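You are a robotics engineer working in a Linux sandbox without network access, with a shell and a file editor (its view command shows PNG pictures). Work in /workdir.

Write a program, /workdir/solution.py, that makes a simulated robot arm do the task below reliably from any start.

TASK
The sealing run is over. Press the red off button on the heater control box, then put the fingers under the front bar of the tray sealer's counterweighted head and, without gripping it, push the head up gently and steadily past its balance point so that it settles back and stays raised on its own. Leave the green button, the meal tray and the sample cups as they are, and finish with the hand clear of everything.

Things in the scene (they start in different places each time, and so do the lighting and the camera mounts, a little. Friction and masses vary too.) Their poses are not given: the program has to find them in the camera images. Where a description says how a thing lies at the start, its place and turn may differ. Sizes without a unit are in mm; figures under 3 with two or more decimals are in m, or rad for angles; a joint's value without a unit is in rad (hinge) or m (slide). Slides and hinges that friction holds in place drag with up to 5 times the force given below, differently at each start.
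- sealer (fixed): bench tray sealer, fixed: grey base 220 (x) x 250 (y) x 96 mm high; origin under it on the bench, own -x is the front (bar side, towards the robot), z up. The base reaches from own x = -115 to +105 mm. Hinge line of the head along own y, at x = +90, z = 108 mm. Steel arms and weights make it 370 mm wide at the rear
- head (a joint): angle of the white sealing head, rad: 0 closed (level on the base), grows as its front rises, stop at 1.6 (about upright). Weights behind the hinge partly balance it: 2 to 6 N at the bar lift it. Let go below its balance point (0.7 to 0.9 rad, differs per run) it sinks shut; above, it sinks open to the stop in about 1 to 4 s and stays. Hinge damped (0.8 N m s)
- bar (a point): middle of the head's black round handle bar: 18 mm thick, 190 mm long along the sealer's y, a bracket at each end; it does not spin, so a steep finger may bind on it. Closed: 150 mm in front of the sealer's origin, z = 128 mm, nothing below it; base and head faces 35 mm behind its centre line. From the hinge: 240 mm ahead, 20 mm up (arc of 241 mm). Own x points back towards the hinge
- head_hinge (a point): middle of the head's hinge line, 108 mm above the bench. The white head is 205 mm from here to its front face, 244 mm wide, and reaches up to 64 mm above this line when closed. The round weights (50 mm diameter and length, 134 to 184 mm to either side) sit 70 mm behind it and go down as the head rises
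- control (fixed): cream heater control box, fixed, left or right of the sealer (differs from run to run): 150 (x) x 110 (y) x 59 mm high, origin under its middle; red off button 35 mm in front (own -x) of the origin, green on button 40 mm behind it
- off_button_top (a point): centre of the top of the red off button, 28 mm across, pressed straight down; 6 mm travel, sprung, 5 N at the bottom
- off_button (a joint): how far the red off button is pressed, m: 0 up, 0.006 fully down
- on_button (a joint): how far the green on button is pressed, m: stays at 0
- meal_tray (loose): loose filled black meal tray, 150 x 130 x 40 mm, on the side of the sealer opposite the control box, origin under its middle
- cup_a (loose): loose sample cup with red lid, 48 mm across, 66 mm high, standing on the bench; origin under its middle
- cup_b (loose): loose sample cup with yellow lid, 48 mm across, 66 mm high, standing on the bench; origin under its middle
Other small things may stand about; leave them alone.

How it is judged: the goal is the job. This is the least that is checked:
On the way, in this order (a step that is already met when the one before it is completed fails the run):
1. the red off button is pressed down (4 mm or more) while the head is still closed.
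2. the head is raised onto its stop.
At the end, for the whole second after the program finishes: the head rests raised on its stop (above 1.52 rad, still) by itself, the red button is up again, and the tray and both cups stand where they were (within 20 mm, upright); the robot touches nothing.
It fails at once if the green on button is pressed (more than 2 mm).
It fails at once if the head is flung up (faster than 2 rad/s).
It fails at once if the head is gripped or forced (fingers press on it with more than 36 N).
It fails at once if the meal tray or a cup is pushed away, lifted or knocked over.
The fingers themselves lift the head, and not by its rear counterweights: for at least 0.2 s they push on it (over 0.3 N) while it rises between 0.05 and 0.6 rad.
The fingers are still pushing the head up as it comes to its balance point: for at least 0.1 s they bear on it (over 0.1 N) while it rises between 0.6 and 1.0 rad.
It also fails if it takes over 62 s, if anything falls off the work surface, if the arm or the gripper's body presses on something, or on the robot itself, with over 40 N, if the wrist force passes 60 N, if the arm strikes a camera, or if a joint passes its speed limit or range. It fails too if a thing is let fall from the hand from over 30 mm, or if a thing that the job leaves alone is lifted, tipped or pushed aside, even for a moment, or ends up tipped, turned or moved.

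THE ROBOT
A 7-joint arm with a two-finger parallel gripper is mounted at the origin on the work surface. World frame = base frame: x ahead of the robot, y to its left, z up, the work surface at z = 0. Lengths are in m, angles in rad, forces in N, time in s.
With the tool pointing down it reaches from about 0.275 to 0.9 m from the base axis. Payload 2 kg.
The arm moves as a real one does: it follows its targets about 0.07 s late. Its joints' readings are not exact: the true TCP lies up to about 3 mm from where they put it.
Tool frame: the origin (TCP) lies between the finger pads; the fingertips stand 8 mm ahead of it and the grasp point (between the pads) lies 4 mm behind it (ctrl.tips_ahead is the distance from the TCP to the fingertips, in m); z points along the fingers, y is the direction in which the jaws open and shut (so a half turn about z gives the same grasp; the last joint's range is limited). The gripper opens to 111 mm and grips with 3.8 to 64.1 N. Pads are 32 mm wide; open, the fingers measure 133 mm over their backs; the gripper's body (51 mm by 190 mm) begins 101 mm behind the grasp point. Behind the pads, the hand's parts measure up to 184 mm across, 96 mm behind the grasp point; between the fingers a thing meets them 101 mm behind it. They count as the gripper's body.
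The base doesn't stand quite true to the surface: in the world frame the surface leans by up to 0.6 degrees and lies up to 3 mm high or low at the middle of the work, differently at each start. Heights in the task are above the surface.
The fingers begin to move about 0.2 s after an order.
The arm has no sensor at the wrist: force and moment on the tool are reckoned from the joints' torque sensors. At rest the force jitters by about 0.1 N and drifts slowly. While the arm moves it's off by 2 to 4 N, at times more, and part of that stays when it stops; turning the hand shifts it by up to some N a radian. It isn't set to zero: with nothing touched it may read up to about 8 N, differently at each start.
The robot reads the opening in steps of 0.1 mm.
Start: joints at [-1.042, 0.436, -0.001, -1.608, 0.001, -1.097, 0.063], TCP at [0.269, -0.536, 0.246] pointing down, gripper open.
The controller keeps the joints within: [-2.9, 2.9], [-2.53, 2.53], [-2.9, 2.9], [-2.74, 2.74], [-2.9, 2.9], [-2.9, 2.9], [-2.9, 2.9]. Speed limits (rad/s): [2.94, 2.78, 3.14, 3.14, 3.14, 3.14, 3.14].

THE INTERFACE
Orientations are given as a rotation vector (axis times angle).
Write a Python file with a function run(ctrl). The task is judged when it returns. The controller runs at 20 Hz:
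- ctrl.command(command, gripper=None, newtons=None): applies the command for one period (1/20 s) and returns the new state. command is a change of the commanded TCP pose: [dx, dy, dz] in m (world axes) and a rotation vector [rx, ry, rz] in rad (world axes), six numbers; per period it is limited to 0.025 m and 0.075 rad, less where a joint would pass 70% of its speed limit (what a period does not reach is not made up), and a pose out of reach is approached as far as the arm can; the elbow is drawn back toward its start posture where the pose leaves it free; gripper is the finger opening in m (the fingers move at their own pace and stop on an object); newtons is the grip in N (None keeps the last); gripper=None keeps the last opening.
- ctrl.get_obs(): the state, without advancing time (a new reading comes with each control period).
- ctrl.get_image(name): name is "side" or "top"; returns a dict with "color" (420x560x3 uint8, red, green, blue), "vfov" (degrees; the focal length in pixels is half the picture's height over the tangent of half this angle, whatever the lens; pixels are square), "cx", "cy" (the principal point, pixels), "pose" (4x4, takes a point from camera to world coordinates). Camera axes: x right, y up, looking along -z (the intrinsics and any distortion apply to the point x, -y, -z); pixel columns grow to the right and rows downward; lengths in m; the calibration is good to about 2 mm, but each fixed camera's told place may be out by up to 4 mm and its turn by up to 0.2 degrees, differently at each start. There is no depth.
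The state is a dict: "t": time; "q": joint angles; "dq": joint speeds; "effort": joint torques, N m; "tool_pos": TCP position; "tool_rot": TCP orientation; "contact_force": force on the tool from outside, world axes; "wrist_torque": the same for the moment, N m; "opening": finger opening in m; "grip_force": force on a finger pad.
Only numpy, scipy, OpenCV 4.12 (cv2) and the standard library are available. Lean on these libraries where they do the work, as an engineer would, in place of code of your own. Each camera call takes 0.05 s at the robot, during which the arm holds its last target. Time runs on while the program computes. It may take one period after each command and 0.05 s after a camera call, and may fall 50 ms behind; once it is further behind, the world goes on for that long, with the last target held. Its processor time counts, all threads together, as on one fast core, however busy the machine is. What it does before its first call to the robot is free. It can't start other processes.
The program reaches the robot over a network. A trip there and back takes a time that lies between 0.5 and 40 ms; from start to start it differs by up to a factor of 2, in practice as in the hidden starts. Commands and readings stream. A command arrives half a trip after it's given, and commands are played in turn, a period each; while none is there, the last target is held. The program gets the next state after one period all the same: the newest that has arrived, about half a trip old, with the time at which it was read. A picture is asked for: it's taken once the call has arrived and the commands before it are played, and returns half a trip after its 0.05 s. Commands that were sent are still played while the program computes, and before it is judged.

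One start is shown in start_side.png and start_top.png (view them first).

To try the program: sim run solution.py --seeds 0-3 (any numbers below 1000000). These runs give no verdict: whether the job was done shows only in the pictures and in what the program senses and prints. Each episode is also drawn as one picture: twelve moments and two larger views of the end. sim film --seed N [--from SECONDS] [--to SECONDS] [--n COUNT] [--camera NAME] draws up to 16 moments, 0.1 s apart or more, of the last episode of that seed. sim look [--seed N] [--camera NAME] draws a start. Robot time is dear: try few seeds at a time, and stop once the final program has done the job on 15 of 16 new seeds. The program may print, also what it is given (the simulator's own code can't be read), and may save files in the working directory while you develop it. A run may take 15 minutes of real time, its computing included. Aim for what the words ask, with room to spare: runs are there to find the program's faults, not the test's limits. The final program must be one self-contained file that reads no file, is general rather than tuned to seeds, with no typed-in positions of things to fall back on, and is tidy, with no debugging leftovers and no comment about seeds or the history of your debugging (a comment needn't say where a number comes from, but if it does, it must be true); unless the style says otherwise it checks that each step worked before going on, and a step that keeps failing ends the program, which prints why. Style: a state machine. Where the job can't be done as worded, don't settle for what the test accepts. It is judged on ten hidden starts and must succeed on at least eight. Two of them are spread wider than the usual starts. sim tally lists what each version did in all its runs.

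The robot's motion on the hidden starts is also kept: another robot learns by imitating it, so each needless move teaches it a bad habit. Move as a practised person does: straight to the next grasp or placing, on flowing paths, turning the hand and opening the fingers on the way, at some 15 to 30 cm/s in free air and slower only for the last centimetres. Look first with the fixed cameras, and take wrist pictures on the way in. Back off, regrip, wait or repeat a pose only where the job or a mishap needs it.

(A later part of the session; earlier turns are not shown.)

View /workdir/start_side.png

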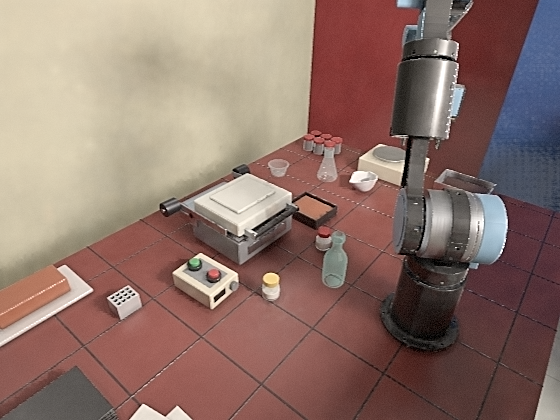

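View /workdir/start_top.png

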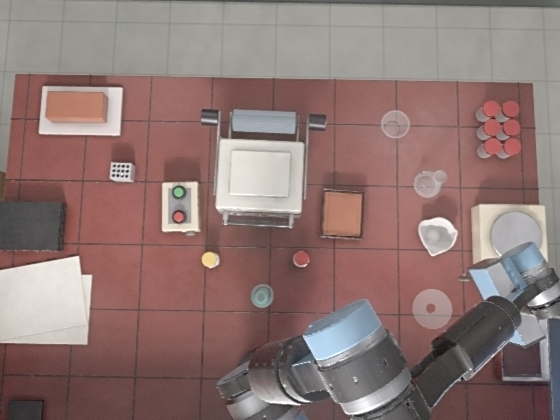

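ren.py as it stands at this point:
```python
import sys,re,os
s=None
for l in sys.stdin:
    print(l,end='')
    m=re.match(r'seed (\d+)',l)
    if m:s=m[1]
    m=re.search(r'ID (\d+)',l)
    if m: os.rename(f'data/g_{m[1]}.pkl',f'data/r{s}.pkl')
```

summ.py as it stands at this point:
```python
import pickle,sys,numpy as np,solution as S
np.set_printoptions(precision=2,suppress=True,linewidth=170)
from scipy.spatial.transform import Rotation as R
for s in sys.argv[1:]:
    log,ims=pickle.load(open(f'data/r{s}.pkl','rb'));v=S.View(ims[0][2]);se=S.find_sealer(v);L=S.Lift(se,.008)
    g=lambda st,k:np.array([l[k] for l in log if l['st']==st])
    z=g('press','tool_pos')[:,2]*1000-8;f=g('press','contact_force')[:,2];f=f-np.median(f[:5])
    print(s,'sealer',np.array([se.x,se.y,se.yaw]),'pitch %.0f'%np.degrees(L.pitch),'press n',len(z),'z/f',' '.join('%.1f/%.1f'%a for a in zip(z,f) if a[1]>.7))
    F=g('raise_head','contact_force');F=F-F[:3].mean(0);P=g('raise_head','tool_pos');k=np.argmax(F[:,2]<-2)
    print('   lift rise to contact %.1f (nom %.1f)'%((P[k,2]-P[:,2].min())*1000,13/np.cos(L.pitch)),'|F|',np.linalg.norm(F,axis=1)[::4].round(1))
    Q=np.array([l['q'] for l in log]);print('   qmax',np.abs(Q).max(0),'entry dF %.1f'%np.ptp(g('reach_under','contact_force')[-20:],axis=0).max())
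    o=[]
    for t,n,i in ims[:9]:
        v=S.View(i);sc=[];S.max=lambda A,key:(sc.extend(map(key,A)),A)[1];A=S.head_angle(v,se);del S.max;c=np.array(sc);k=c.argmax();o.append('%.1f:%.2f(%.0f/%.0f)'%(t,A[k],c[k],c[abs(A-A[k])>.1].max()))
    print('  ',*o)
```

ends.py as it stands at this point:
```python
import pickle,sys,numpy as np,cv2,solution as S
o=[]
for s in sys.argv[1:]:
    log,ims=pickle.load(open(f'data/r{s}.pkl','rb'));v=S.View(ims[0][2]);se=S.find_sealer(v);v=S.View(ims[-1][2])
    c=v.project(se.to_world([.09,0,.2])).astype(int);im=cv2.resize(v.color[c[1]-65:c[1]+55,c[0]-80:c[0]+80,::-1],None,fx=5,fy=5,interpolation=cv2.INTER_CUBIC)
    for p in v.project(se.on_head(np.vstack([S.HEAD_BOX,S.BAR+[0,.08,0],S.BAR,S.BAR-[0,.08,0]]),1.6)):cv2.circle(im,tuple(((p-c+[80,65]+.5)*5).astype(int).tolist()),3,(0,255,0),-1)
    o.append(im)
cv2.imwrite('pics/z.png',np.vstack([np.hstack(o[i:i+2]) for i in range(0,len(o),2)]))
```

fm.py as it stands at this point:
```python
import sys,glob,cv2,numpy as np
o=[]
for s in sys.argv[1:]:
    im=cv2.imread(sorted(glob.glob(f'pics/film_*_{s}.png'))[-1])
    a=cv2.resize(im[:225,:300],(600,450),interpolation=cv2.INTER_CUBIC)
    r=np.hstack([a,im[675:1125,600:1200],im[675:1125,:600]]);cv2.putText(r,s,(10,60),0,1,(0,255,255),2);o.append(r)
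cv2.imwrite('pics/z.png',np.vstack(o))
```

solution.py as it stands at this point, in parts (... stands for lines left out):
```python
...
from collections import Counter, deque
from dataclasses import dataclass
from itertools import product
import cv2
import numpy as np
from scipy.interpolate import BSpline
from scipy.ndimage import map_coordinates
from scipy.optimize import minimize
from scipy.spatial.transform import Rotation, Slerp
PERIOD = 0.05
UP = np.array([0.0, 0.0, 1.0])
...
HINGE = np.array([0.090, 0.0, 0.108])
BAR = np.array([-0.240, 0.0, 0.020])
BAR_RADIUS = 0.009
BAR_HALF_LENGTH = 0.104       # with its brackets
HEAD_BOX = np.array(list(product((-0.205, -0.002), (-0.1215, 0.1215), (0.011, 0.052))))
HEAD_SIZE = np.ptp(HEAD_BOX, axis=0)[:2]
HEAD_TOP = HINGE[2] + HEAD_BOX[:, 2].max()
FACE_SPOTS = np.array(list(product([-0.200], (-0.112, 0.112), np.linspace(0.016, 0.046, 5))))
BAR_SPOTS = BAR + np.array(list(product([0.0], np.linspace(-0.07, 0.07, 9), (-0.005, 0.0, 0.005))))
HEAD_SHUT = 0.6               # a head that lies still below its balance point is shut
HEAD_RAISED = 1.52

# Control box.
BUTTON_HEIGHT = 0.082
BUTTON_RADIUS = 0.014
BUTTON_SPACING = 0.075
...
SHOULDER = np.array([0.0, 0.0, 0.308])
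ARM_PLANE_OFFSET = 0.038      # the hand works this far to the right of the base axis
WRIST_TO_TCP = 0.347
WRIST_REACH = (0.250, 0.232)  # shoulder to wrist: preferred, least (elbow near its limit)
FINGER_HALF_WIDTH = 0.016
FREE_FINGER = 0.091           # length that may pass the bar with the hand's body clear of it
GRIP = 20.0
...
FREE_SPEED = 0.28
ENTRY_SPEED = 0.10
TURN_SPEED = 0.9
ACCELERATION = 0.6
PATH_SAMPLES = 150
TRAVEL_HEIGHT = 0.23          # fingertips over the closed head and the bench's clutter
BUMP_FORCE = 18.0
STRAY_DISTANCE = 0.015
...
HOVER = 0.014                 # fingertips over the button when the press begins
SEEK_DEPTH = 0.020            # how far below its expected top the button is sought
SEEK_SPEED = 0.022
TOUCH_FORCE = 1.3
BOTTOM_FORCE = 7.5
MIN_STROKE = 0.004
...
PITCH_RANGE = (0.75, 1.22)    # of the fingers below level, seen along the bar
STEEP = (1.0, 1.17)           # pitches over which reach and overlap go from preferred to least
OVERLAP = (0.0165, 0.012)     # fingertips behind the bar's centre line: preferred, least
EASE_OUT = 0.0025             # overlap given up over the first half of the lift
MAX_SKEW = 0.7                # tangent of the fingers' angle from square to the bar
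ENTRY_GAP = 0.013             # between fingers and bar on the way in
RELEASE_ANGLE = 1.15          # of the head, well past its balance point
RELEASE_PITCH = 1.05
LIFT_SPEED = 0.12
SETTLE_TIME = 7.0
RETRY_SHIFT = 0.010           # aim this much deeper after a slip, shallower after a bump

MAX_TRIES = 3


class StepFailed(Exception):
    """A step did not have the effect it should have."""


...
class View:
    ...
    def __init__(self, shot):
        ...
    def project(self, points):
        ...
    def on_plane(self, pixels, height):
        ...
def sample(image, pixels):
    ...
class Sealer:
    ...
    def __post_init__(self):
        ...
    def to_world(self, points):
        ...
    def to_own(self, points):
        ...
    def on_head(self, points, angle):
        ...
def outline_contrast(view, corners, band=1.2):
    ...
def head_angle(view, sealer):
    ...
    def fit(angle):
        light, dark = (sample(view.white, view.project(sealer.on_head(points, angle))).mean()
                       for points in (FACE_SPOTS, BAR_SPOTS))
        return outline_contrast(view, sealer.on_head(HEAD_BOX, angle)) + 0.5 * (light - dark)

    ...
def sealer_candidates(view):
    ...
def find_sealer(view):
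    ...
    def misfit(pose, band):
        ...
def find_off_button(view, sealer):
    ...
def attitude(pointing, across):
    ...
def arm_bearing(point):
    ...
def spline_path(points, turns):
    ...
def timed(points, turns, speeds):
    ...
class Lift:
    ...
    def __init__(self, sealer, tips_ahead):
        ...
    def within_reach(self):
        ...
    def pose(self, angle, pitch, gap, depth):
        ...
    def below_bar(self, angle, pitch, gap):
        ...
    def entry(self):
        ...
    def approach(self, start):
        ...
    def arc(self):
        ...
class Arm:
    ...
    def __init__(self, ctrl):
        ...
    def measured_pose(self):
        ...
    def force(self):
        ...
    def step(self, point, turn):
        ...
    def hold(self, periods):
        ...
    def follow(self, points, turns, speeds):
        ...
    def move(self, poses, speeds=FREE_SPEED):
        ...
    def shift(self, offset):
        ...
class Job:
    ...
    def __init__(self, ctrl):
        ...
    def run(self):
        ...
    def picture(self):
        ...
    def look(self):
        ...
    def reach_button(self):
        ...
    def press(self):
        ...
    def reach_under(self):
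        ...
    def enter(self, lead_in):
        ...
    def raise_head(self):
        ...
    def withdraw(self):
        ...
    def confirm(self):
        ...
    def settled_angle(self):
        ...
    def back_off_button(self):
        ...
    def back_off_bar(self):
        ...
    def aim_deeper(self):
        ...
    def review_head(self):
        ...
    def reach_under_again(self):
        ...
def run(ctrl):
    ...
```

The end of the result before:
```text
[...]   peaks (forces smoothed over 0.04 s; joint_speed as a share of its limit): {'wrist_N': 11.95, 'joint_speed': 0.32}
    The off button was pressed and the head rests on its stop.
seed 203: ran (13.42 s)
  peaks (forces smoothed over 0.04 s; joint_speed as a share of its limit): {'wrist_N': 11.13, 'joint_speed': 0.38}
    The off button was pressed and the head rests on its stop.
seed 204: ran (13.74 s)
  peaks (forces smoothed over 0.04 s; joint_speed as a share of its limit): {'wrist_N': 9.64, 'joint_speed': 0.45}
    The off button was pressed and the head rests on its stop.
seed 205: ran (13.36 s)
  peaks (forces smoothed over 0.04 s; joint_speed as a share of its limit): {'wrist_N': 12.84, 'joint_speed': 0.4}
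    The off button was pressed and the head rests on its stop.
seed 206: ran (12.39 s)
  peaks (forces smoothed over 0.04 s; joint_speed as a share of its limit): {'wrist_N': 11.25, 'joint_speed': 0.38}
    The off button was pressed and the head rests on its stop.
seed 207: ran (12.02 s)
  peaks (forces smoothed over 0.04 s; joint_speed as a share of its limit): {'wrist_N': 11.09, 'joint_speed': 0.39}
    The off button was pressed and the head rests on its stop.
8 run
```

```bash
cd /workdir; sim run solution.py --seeds 208-215 | grep -v -e drawn -e printed:; cat > fm.py <<'E'
import sys,glob,cv2,numpy as np
o=[]
for s in sys.argv[1:]:
    im=cv2.imread(sorted(glob.glob(f'pics/film_*_{s}.png'))[-1])
    a=cv2.resize(im[:225,:300],(600,450),interpolation=cv2.INTER_CUBIC)
    r=np.hstack([a[60:420,60:510],im[735:1095,660:1110]]);cv2.putText(r,s,(10,30),0,1,(0,255,255),2);o.append(r)
cv2.imwrite('pics/z.png',np.vstack([np.hstack(o[i:i+2]) for i in range(0,8,2)]))
E
python fm.py $(seq 200 207); mv pics/z.png pics/z2.png; python fm.py $(seq 208 215); sim tally | tail -30
```

View /workdir/pics/z2.png

View /workdir/pics/z.png

```text
seed 208: ran (11.98 s)
  peaks (forces smoothed over 0.04 s; joint_speed as a share of its limit): {'wrist_N': 10.52, 'joint_speed': 0.33}
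    The off button was pressed and the head rests on its stop.
seed 209: ran (25.98 s)
  peaks (forces smoothed over 0.04 s; joint_speed as a share of its limit): {'wrist_N': 14.32, 'joint_speed': 0.5}
    Step confirm failed: the head came to rest at 1.45 rad.
    Step review_head failed: the head stays half open, at 1.45 rad.
    Giving up.
seed 210: ran (11.98 s)
  peaks (forces smoothed over 0.04 s; joint_speed as a share of its limit): {'wrist_N': 11.36, 'joint_speed': 0.3}
    The off button was pressed and the head rests on its stop.
seed 211: ran (14.04 s)
  peaks (forces smoothed over 0.04 s; joint_speed as a share of its limit): {'wrist_N': 10.55, 'joint_speed': 0.31}
    The off button was pressed and the head rests on its stop.
seed 212: ran (11.67 s)
  peaks (forces smoothed over 0.04 s; joint_speed as a share of its limit): {'wrist_N': 10.1, 'joint_speed': 0.34}
    The off button was pressed and the head rests on its stop.
seed 213: ran (13.58 s)
  peaks (forces smoothed over 0.04 s; joint_speed as a share of its limit): {'wrist_N': 13.57, 'joint_speed': 0.44}
    The off button was pressed and the head rests on its stop.
seed 214: ran (12.13 s)
  peaks (forces smoothed over 0.04 s; joint_speed as a share of its limit): {'wrist_N': 12.43, 'joint_speed': 0.39}
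    The off button was pressed and the head rests on its stop.
seed 215: ran (13.57 s)
  peaks (forces smoothed over 0.04 s; joint_speed as a share of its limit): {'wrist_N': 11.21, 'joint_speed': 0.34}
    The off button was pressed and the head rests on its stop.
8 run
versions 1-2: 44 runs
version 3, kin.py: 1 runs, on seeds 0; peak wrist force 1 N, highest fall 0 mm, largest shift of a thing to be left alone 0 mm
version 4, dev.py: 1 runs, on seeds 0; peak wrist force 20 N, highest fall 0 mm, largest shift of a thing to be left alone 0 mm
version 5, dev.py: 4 runs, on seeds 1,7,17-18; peak wrist force 14 N, highest fall 0 mm, largest shift of a thing to be left alone 0 mm
version 6, fault.py: 1 runs, on seeds 3; peak wrist force 10 N, highest fall 0 mm, largest shift of a thing to be left alone 0 mm
version 7, fault.py: 1 runs, on seeds 4; peak wrist force 13 N, highest fall 0 mm, largest shift of a thing to be left alone 0 mm
version 8, fault.py: 1 runs, on seeds 3; peak wrist force 14 N, highest fall 0 mm, largest shift of a thing to be left alone 0 mm
version 9, fault.py: 1 runs, on seeds 4; peak wrist force 32 N, highest fall 0 mm, largest shift of a thing to be left alone 0 mm
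version 10, solution.py: 16 runs, on seeds 100-115; peak wrist force 24 N, highest fall 0 mm, largest shift of a thing to be left alone 0 mm
version 11, dev.py: 1 runs, on seeds 110; peak wrist force 16 N, highest fall 0 mm, largest shift of a thing to be left alone 0 mm
version 12, dev.py: 1 runs, on seeds 110; peak wrist force 12 N, highest fall 0 mm, largest shift of a thing to be left alone 0 mm
version 13, fault.py: 1 runs, on seeds 7; peak wrist force 14 N, highest fall 0 mm, largest shift of a thing to be left alone 0 mm
version 14, solution.py as it stands: 16 runs, on seeds 200-215; peak wrist force 14 N, highest fall 0 mm, largest shift of a thing to be left alone 0 mm
```

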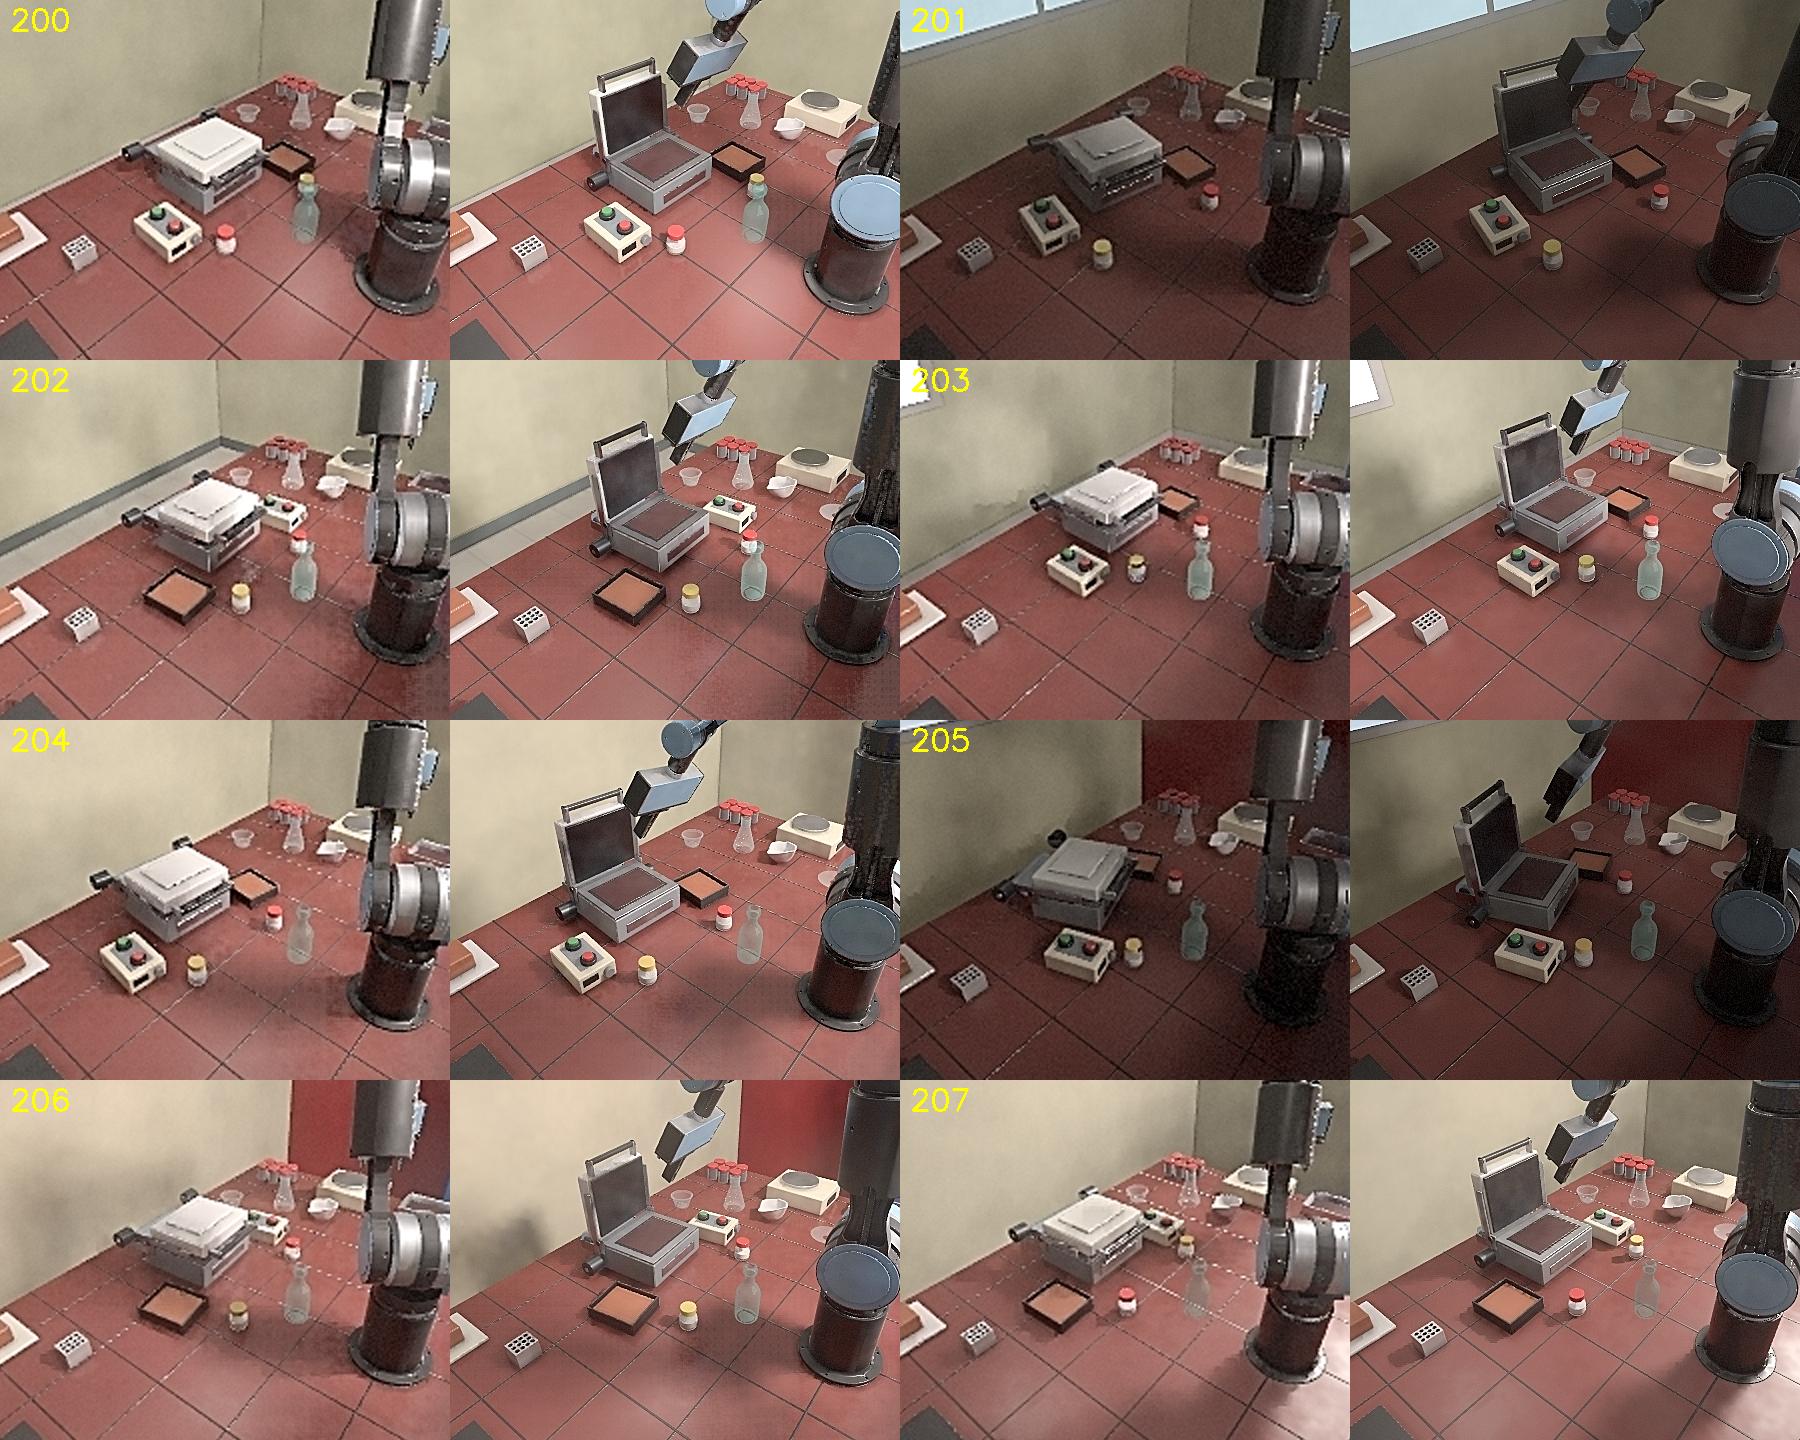

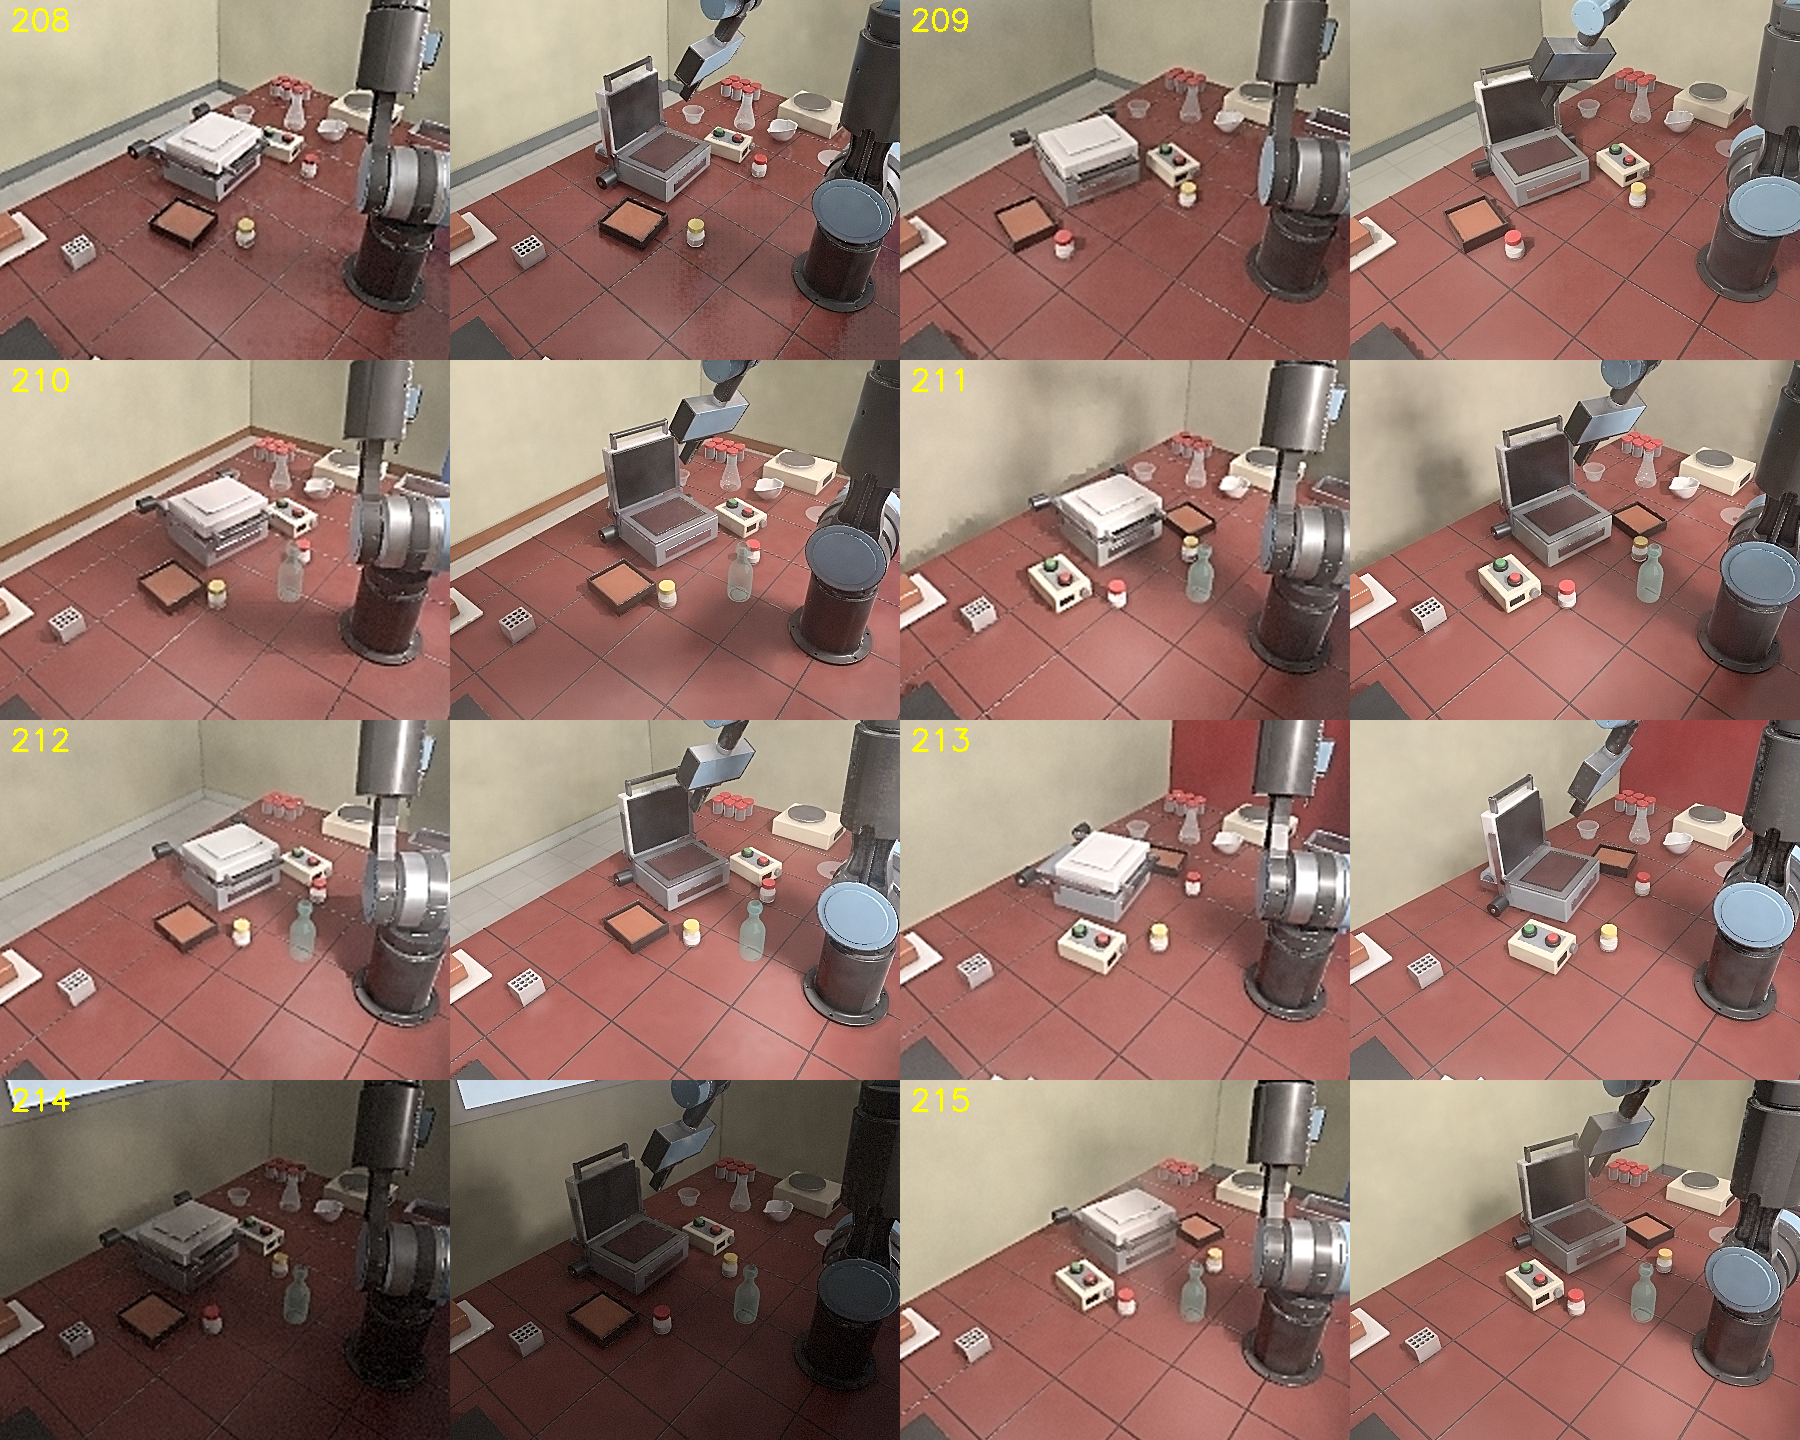

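```bash
cd /workdir; sed 's/^MAX_TRIES = 3/MAX_TRIES = 1/; s/^SETTLE_TIME = 7.0/SETTLE_TIME = 1.5/' solution.py | cat - devtail.py > dev.py; sim run dev.py --seeds 209 | python ren.py; python summ.py 209; python ends.py 209 110
```

View /workdir/pics/z.png

```text
seed 209: ran (13.4 s)
  peaks (forces smoothed over 0.04 s; joint_speed as a share of its limit): {'wrist_N': 14.32, 'joint_speed': 0.5}
  printed:
    Step confirm failed: the head came to rest at 1.45 rad.
    Giving up.
    ID 178924909
seed 209 drawn, picture: /workdir/pics/film_90_209.png
1 run
209 sealer [ 0.66  0.04 -0.35] pitch 43 press n 27 z/f 82.9/2.0 81.8/2.5 80.8/2.7 80.1/2.8 79.6/3.4 79.3/3.3 79.1/3.5 78.9/3.8 78.6/3.8 78.4/3.9 78.1/4.2 77.9/4.1 77.6/4.2 77.5/10.8
   lift rise to contact 19.3 (nom 17.8) |F| [0.2 2.  5.9 3.8 4.6 5.4 5.3 4.7 4.3 3.5 4.  2.6 2.2 2.6 1.3 2.4]
   qmax [1.04 0.69 0.37 2.69 0.28 1.13 0.56] entry dF 3.0
   0.1:0.02(138/109) 10.4:1.45(76/67) 10.6:1.45(76/67) 10.9:1.45(76/67) 11.1:1.45(76/67) 11.3:1.45(76/67) 11.6:1.45(76/67) 11.8:1.45(76/67) 12.1:1.45(76/67)
```

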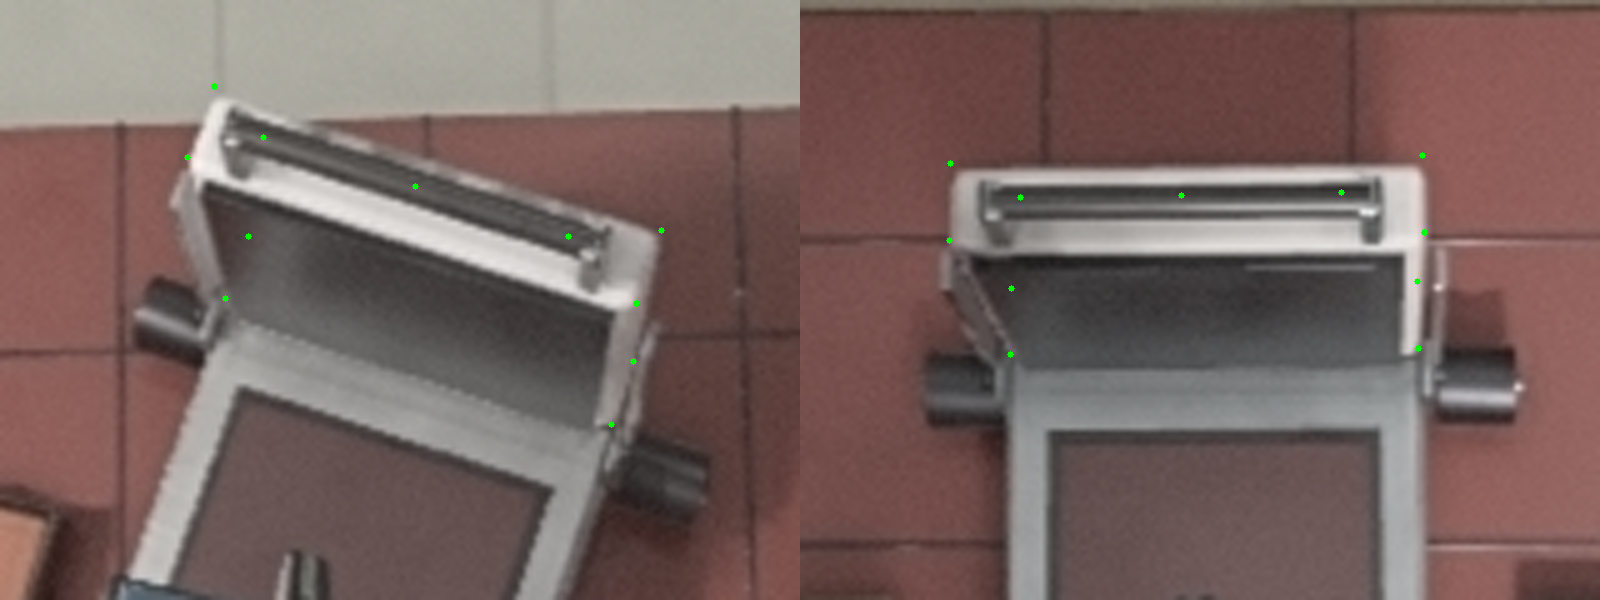

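```bash
cd /workdir; python - <<'E'
s=open('solution.py').read()
a="FACE_SPOTS = np.array(list(product([-0.200], (-0.112, 0.112), np.linspace(0.016, 0.046, 5))))\n"
assert a in s
s=s.replace(a,'''FACE_SPOTS = np.array([*product([-0.200], (-0.112, 0.112), np.linspace(0.016, 0.046, 5)),
                       *product([-0.205], np.linspace(-0.07, 0.07, 20), [0.016])])
''').replace("outline_contrast(view, sealer.on_head(HEAD_BOX, angle)) + 0.5 * (light - dark)","outline_contrast(view, sealer.on_head(HEAD_BOX, angle)) + light - dark")
open('solution.py','w').write(s)
E
python summ.py 0 1 3 4 7 17 18 110 209 | grep '(.*/'; python - <<'E'
import pickle,solution as S
print([round(float(S.head_angle(v:=S.View(pickle.load(open(f'/workdir/data/{"s" if s<20 else "r"}{s}.pkl','rb'))['top']),S.find_sealer(v))),2) for s in range(44)])
E
```

```text
   0.1:0.04(203/175) 10.2:1.57(139/77) 10.5:1.59(145/66) 10.8:1.59(144/66) 11.1:1.59(144/67) 11.3:1.59(144/67) 11.6:1.59(144/67) 11.9:1.59(144/67) 12.2:1.59(144/67)
   0.1:0.15(206/180) 10.5:1.45(189/116) 10.7:1.59(164/44) 11.0:1.59(164/45) 11.3:1.59(164/46) 11.6:1.59(164/46) 11.9:1.59(164/45) 12.2:1.59(164/45) 12.4:1.59(164/45)
   0.1:0.05(206/192) 11.0:0.21(121/93) 11.2:0.20(123/96) 11.3:0.20(122/96) 11.5:0.20(122/96) 17.4:1.53(138/100) 17.7:1.58(140/48) 18.0:1.58(139/49)
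   0.1:0.06(191/176) 10.2:1.59(117/54) 10.4:1.59(115/54)
   0.1:0.04(207/168) 10.8:1.42(106/65) 11.1:1.58(150/62) 11.3:1.58(150/62)
   0.1:0.05(196/160) 11.8:1.59(111/49) 12.1:1.59(112/48)
   0.1:0.08(232/175) 13.1:1.50(88/57) 13.3:1.59(111/51) 13.6:1.59(111/51)
   0.1:0.05(178/159) 12.6:1.58(137/55) 12.8:1.58(138/55)
   0.1:0.08(177/158) 10.4:1.59(133/57) 10.6:1.59(133/58) 10.9:1.59(133/58) 11.1:1.59(133/58) 11.3:1.59(132/57) 11.6:1.59(132/57) 11.8:1.59(133/58) 12.1:1.59(133/58)
[0.04, 0.15, 0.04, 0.05, 0.06, 0.07, 0.06, 0.04, 0.06, 0.05, 0.05, 0.06, 0.06, 0.06, 0.05, 0.07, 0.05, 0.05, 0.08, 0.06, 0.06, 0.05, 0.05, 0.05, 0.06, 0.08, 0.07, 0.04, 0.13, 0.03, 0.05, 0.05, 0.06, 0.04, 0.07, 0.05, 0.06, 0.05, 0.04, 0.06, 0.07, 0.06, 0.05, 0.06]
```

```bash
cd /workdir; sim run solution.py --seeds 300-307 | grep -v -e drawn -e printed:; sim run solution.py --seeds 308-315 | grep -v -e drawn -e printed:; python fm.py $(seq 300 307); mv pics/z.png pics/z2.png; python fm.py $(seq 308 315); sim tally | tail -1; sed -n 17,80p solution.py
```

View /workdir/pics/z2.png

View /workdir/pics/z.png

```text
seed 300: ran (12.64 s)
  peaks (forces smoothed over 0.04 s; joint_speed as a share of its limit): {'wrist_N': 13.06, 'joint_speed': 0.31}
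    The off button was pressed and the head rests on its stop.
seed 301: ran (11.9 s)
  peaks (forces smoothed over 0.04 s; joint_speed as a share of its limit): {'wrist_N': 11.53, 'joint_speed': 0.29}
    The off button was pressed and the head rests on its stop.
seed 302: ran (13.49 s)
  peaks (forces smoothed over 0.04 s; joint_speed as a share of its limit): {'wrist_N': 11.51, 'joint_speed': 0.39}
    The off button was pressed and the head rests on its stop.
seed 303: ran (11.48 s)
  peaks (forces smoothed over 0.04 s; joint_speed as a share of its limit): {'wrist_N': 13.51, 'joint_speed': 0.38}
    The off button was pressed and the head rests on its stop.
seed 304: ran (14.08 s)
  peaks (forces smoothed over 0.04 s; joint_speed as a share of its limit): {'wrist_N': 10.58, 'joint_speed': 0.32}
    The off button was pressed and the head rests on its stop.
seed 305: ran (12.02 s)
  peaks (forces smoothed over 0.04 s; joint_speed as a share of its limit): {'wrist_N': 11.15, 'joint_speed': 0.39}
    The off button was pressed and the head rests on its stop.
seed 306: ran (12.91 s)
  peaks (forces smoothed over 0.04 s; joint_speed as a share of its limit): {'wrist_N': 8.93, 'joint_speed': 0.39}
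    The off button was pressed and the head rests on its stop.
seed 307: ran (13.47 s)
  peaks (forces smoothed over 0.04 s; joint_speed as a share of its limit): {'wrist_N': 10.39, 'joint_speed': 0.33}
    The off button was pressed and the head rests on its stop.
8 run
seed 308: ran (13.35 s)
  peaks (forces smoothed over 0.04 s; joint_speed as a share of its limit): {'wrist_N': 10.77, 'joint_speed': 0.39}
    The off button was pressed and the head rests on its stop.
seed 309: ran (13.38 s)
  peaks (forces smoothed over 0.04 s; joint_speed as a share of its limit): {'wrist_N': 12.6, 'joint_speed': 0.45}
    The off button was pressed and the head rests on its stop.
seed 310: ran (14.05 s)
  peaks (forces smoothed over 0.04 s; joint_speed as a share of its limit): {'wrist_N': 10.09, 'joint_speed': 0.49}
    The off button was pressed and the head rests on its stop.
seed 311: ran (14.03 s)
  peaks (forces smoothed over 0.04 s; joint_speed as a share of its limit): {'wrist_N': 13.68, 'joint_speed': 0.31}
    The off button was pressed and the head rests on its stop.
seed 312: ran (12.38 s)
  peaks (forces smoothed over 0.04 s; joint_speed as a share of its limit): {'wrist_N': 13.3, 'joint_speed': 0.3}
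    The off button was pressed and the head rests on its stop.
seed 313: ran (12.17 s)
  peaks (forces smoothed over 0.04 s; joint_speed as a share of its limit): {'wrist_N': 9.7, 'joint_speed': 0.41}
    The off button was pressed and the head rests on its stop.
seed 314: ran (13.82 s)
  peaks (forces smoothed over 0.04 s; joint_speed as a share of its limit): {'wrist_N': 10.33, 'joint_speed': 0.4}
    The off button was pressed and the head rests on its stop.
seed 315: ran (14.01 s)
  peaks (forces smoothed over 0.04 s; joint_speed as a share of its limit): {'wrist_N': 13.78, 'joint_speed': 0.38}
    The off button was pressed and the head rests on its stop.
8 run
version 16, solution.py as it stands: 16 runs, on seeds 300-315; peak wrist force 14 N, highest fall 0 mm, largest shift of a thing to be left alone 0 mm
PERIOD = 0.05
UP = np.array([0.0, 0.0, 1.0])

# Sealer, in its own frame. Bar and white head are given from the hinge, closed.
HINGE = np.array([0.090, 0.0, 0.108])
BAR = np.array([-0.240, 0.0, 0.020])
BAR_RADIUS = 0.009
BAR_HALF_LENGTH = 0.104       # with its brackets
HEAD_BOX = np.array(list(product((-0.205, -0.002), (-0.1215, 0.1215), (0.011, 0.052))))
HEAD_SIZE = np.ptp(HEAD_BOX, axis=0)[:2]
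HEAD_TOP = HINGE[2] + HEAD_BOX[:, 2].max()
FACE_SPOTS = np.array([*product([-0.200], (-0.112, 0.112), np.linspace(0.016, 0.046, 5)),
                       *product([-0.205], np.linspace(-0.07, 0.07, 20), [0.016])])
BAR_SPOTS = BAR + np.array(list(product([0.0], np.linspace(-0.07, 0.07, 9), (-0.005, 0.0, 0.005))))
HEAD_SHUT = 0.6               # a head that lies still below its balance point is shut
HEAD_RAISED = 1.52

# Control box.
BUTTON_HEIGHT = 0.082
BUTTON_RADIUS = 0.014
BUTTON_SPACING = 0.075

# Arm and hand.
SHOULDER = np.array([0.0, 0.0, 0.308])
ARM_PLANE_OFFSET = 0.038      # the hand works this far to the right of the base axis
WRIST_TO_TCP = 0.347
WRIST_REACH = (0.250, 0.232)  # shoulder to wrist: preferred, least (elbow near its limit)
FINGER_HALF_WIDTH = 0.016
FREE_FINGER = 0.091           # length that may pass the bar with the hand's body clear of it
GRIP = 20.0

# Motion.
FREE_SPEED = 0.28
ENTRY_SPEED = 0.10
TURN_SPEED = 0.9
ACCELERATION = 0.6
PATH_SAMPLES = 150
TRAVEL_HEIGHT = 0.23          # fingertips over the closed head and the bench's clutter
BUMP_FORCE = 18.0
STRAY_DISTANCE = 0.015

# Press.
HOVER = 0.014                 # fingertips over the button when the press begins
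SEEK_DEPTH = 0.020            # how far below its expected top the button is sought
SEEK_SPEED = 0.022
TOUCH_FORCE = 1.3
BOTTOM_FORCE = 7.5
MIN_STROKE = 0.004

# Lift.
PITCH_RANGE = (0.75, 1.22)    # of the fingers below level, seen along the bar
STEEP = (1.0, 1.17)           # pitches over which reach and overlap go from preferred to least
OVERLAP = (0.0165, 0.012)     # fingertips behind the bar's centre line: preferred, least
EASE_OUT = 0.0025             # overlap given up over the first half of the lift
MAX_SKEW = 0.7                # tangent of the fingers' angle from square to the bar
ENTRY_GAP = 0.013             # between fingers and bar on the way in
RELEASE_ANGLE = 1.15          # of the head, well past its balance point
RELEASE_PITCH = 1.05
LIFT_SPEED = 0.12
SETTLE_TIME = 7.0
RETRY_SHIFT = 0.010           # aim this much deeper after a slip, shallower after a bump

MAX_TRIES = 3
```

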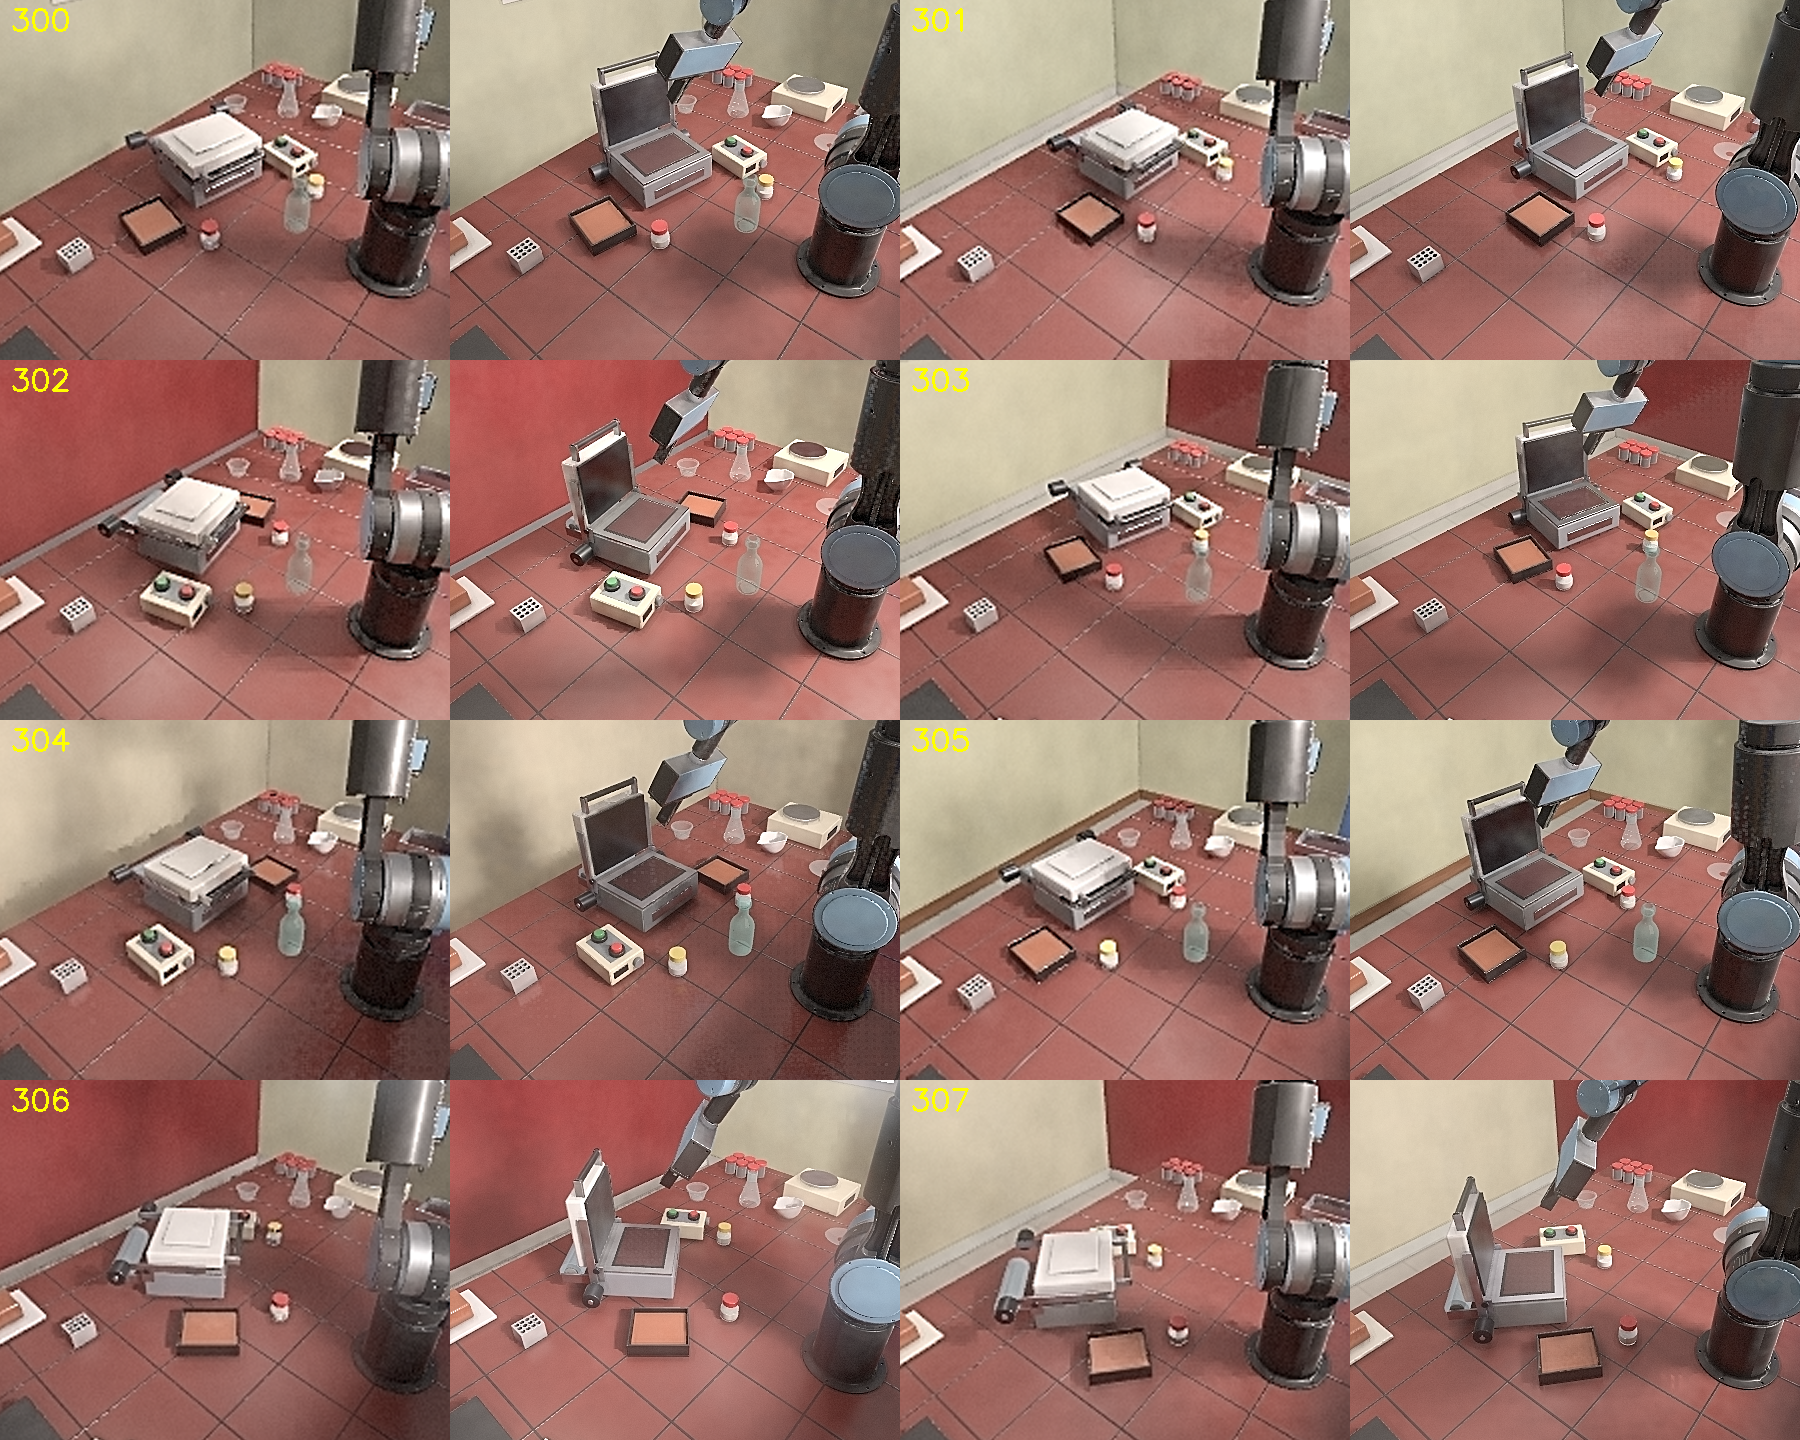

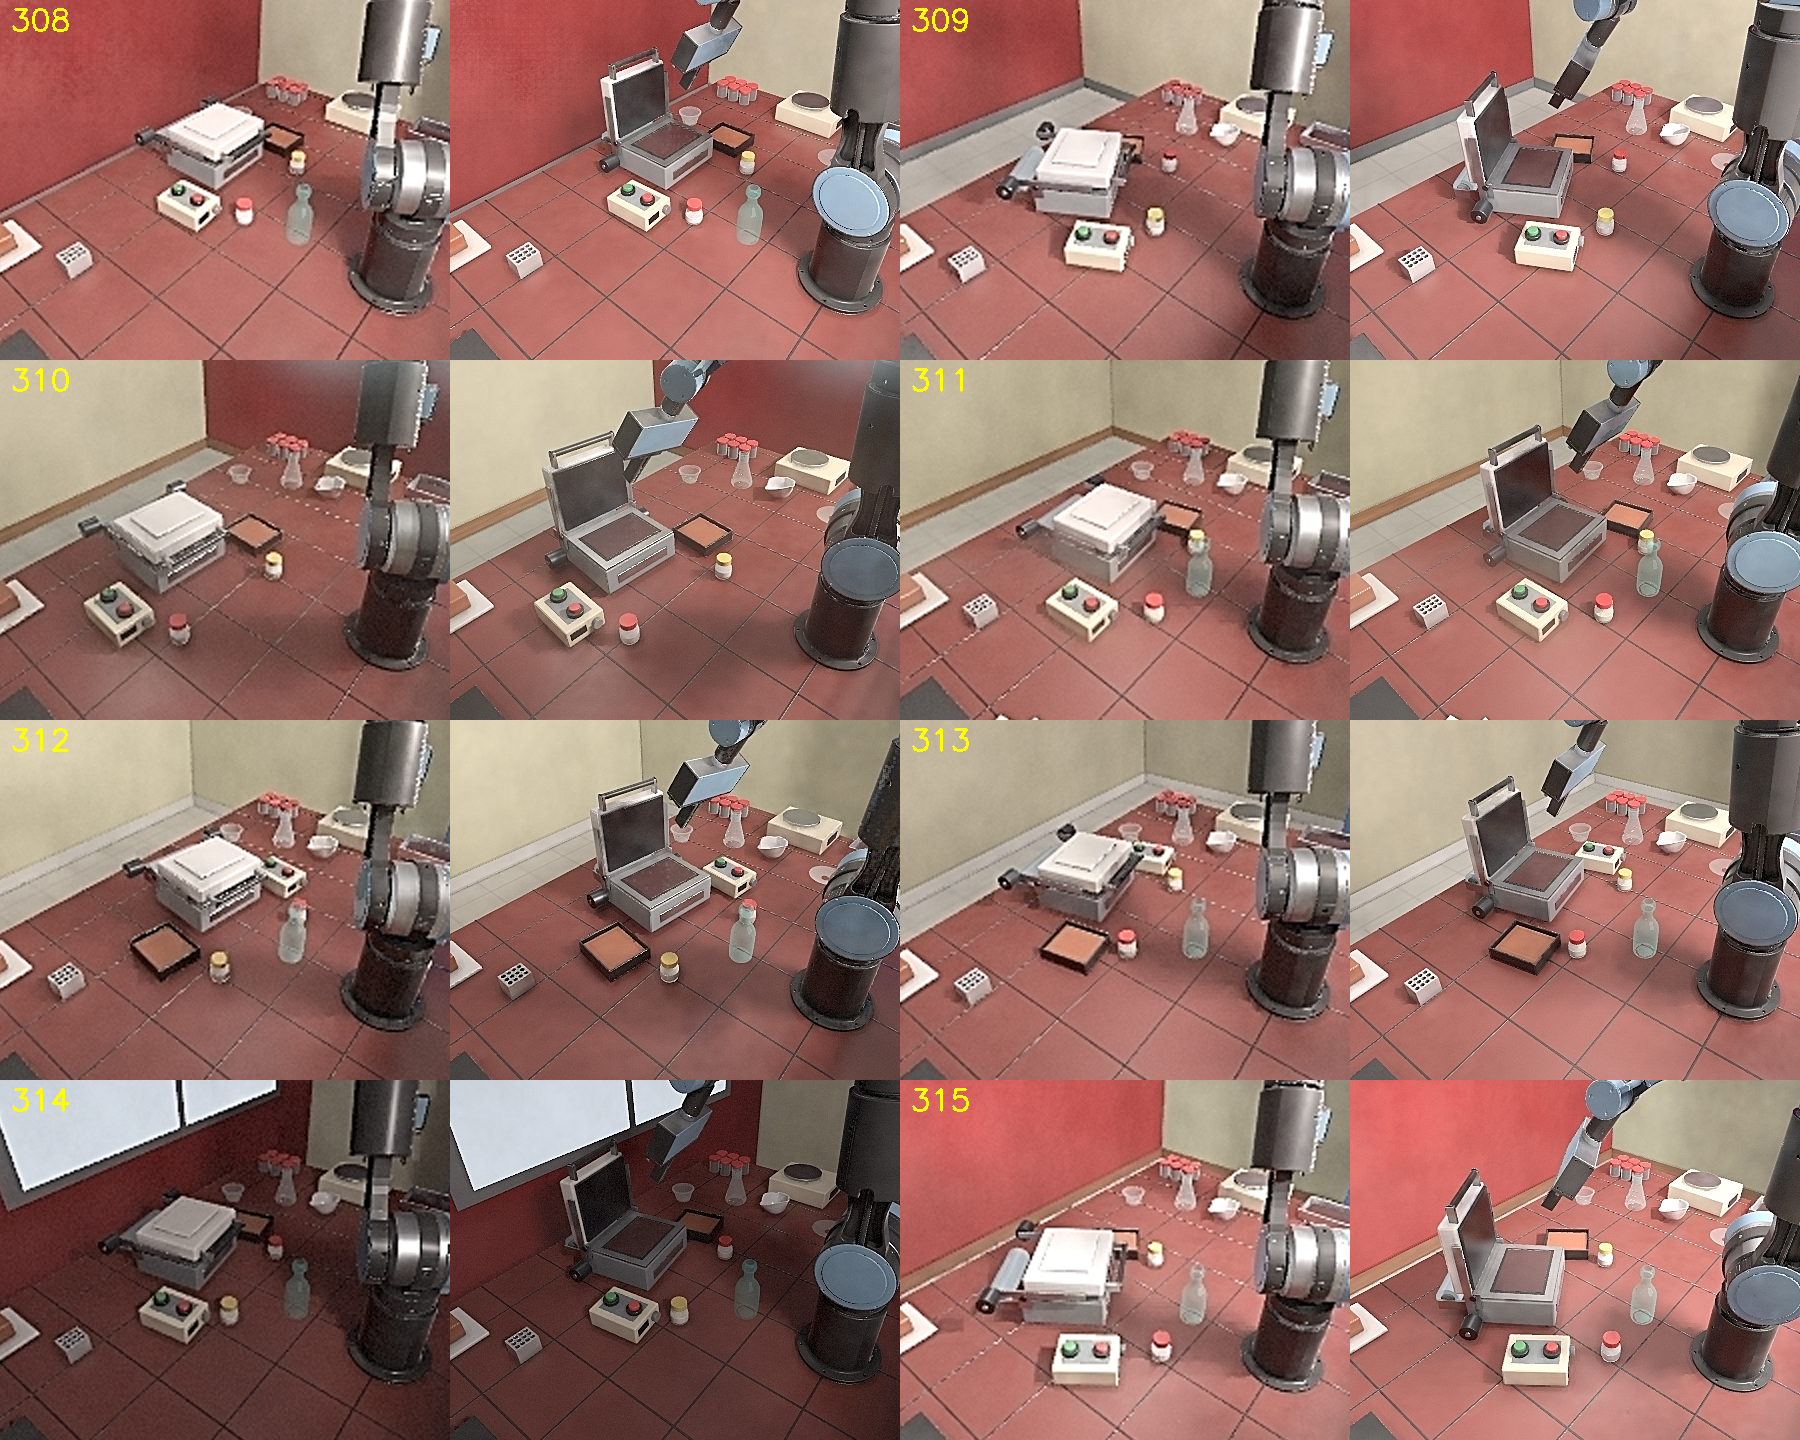

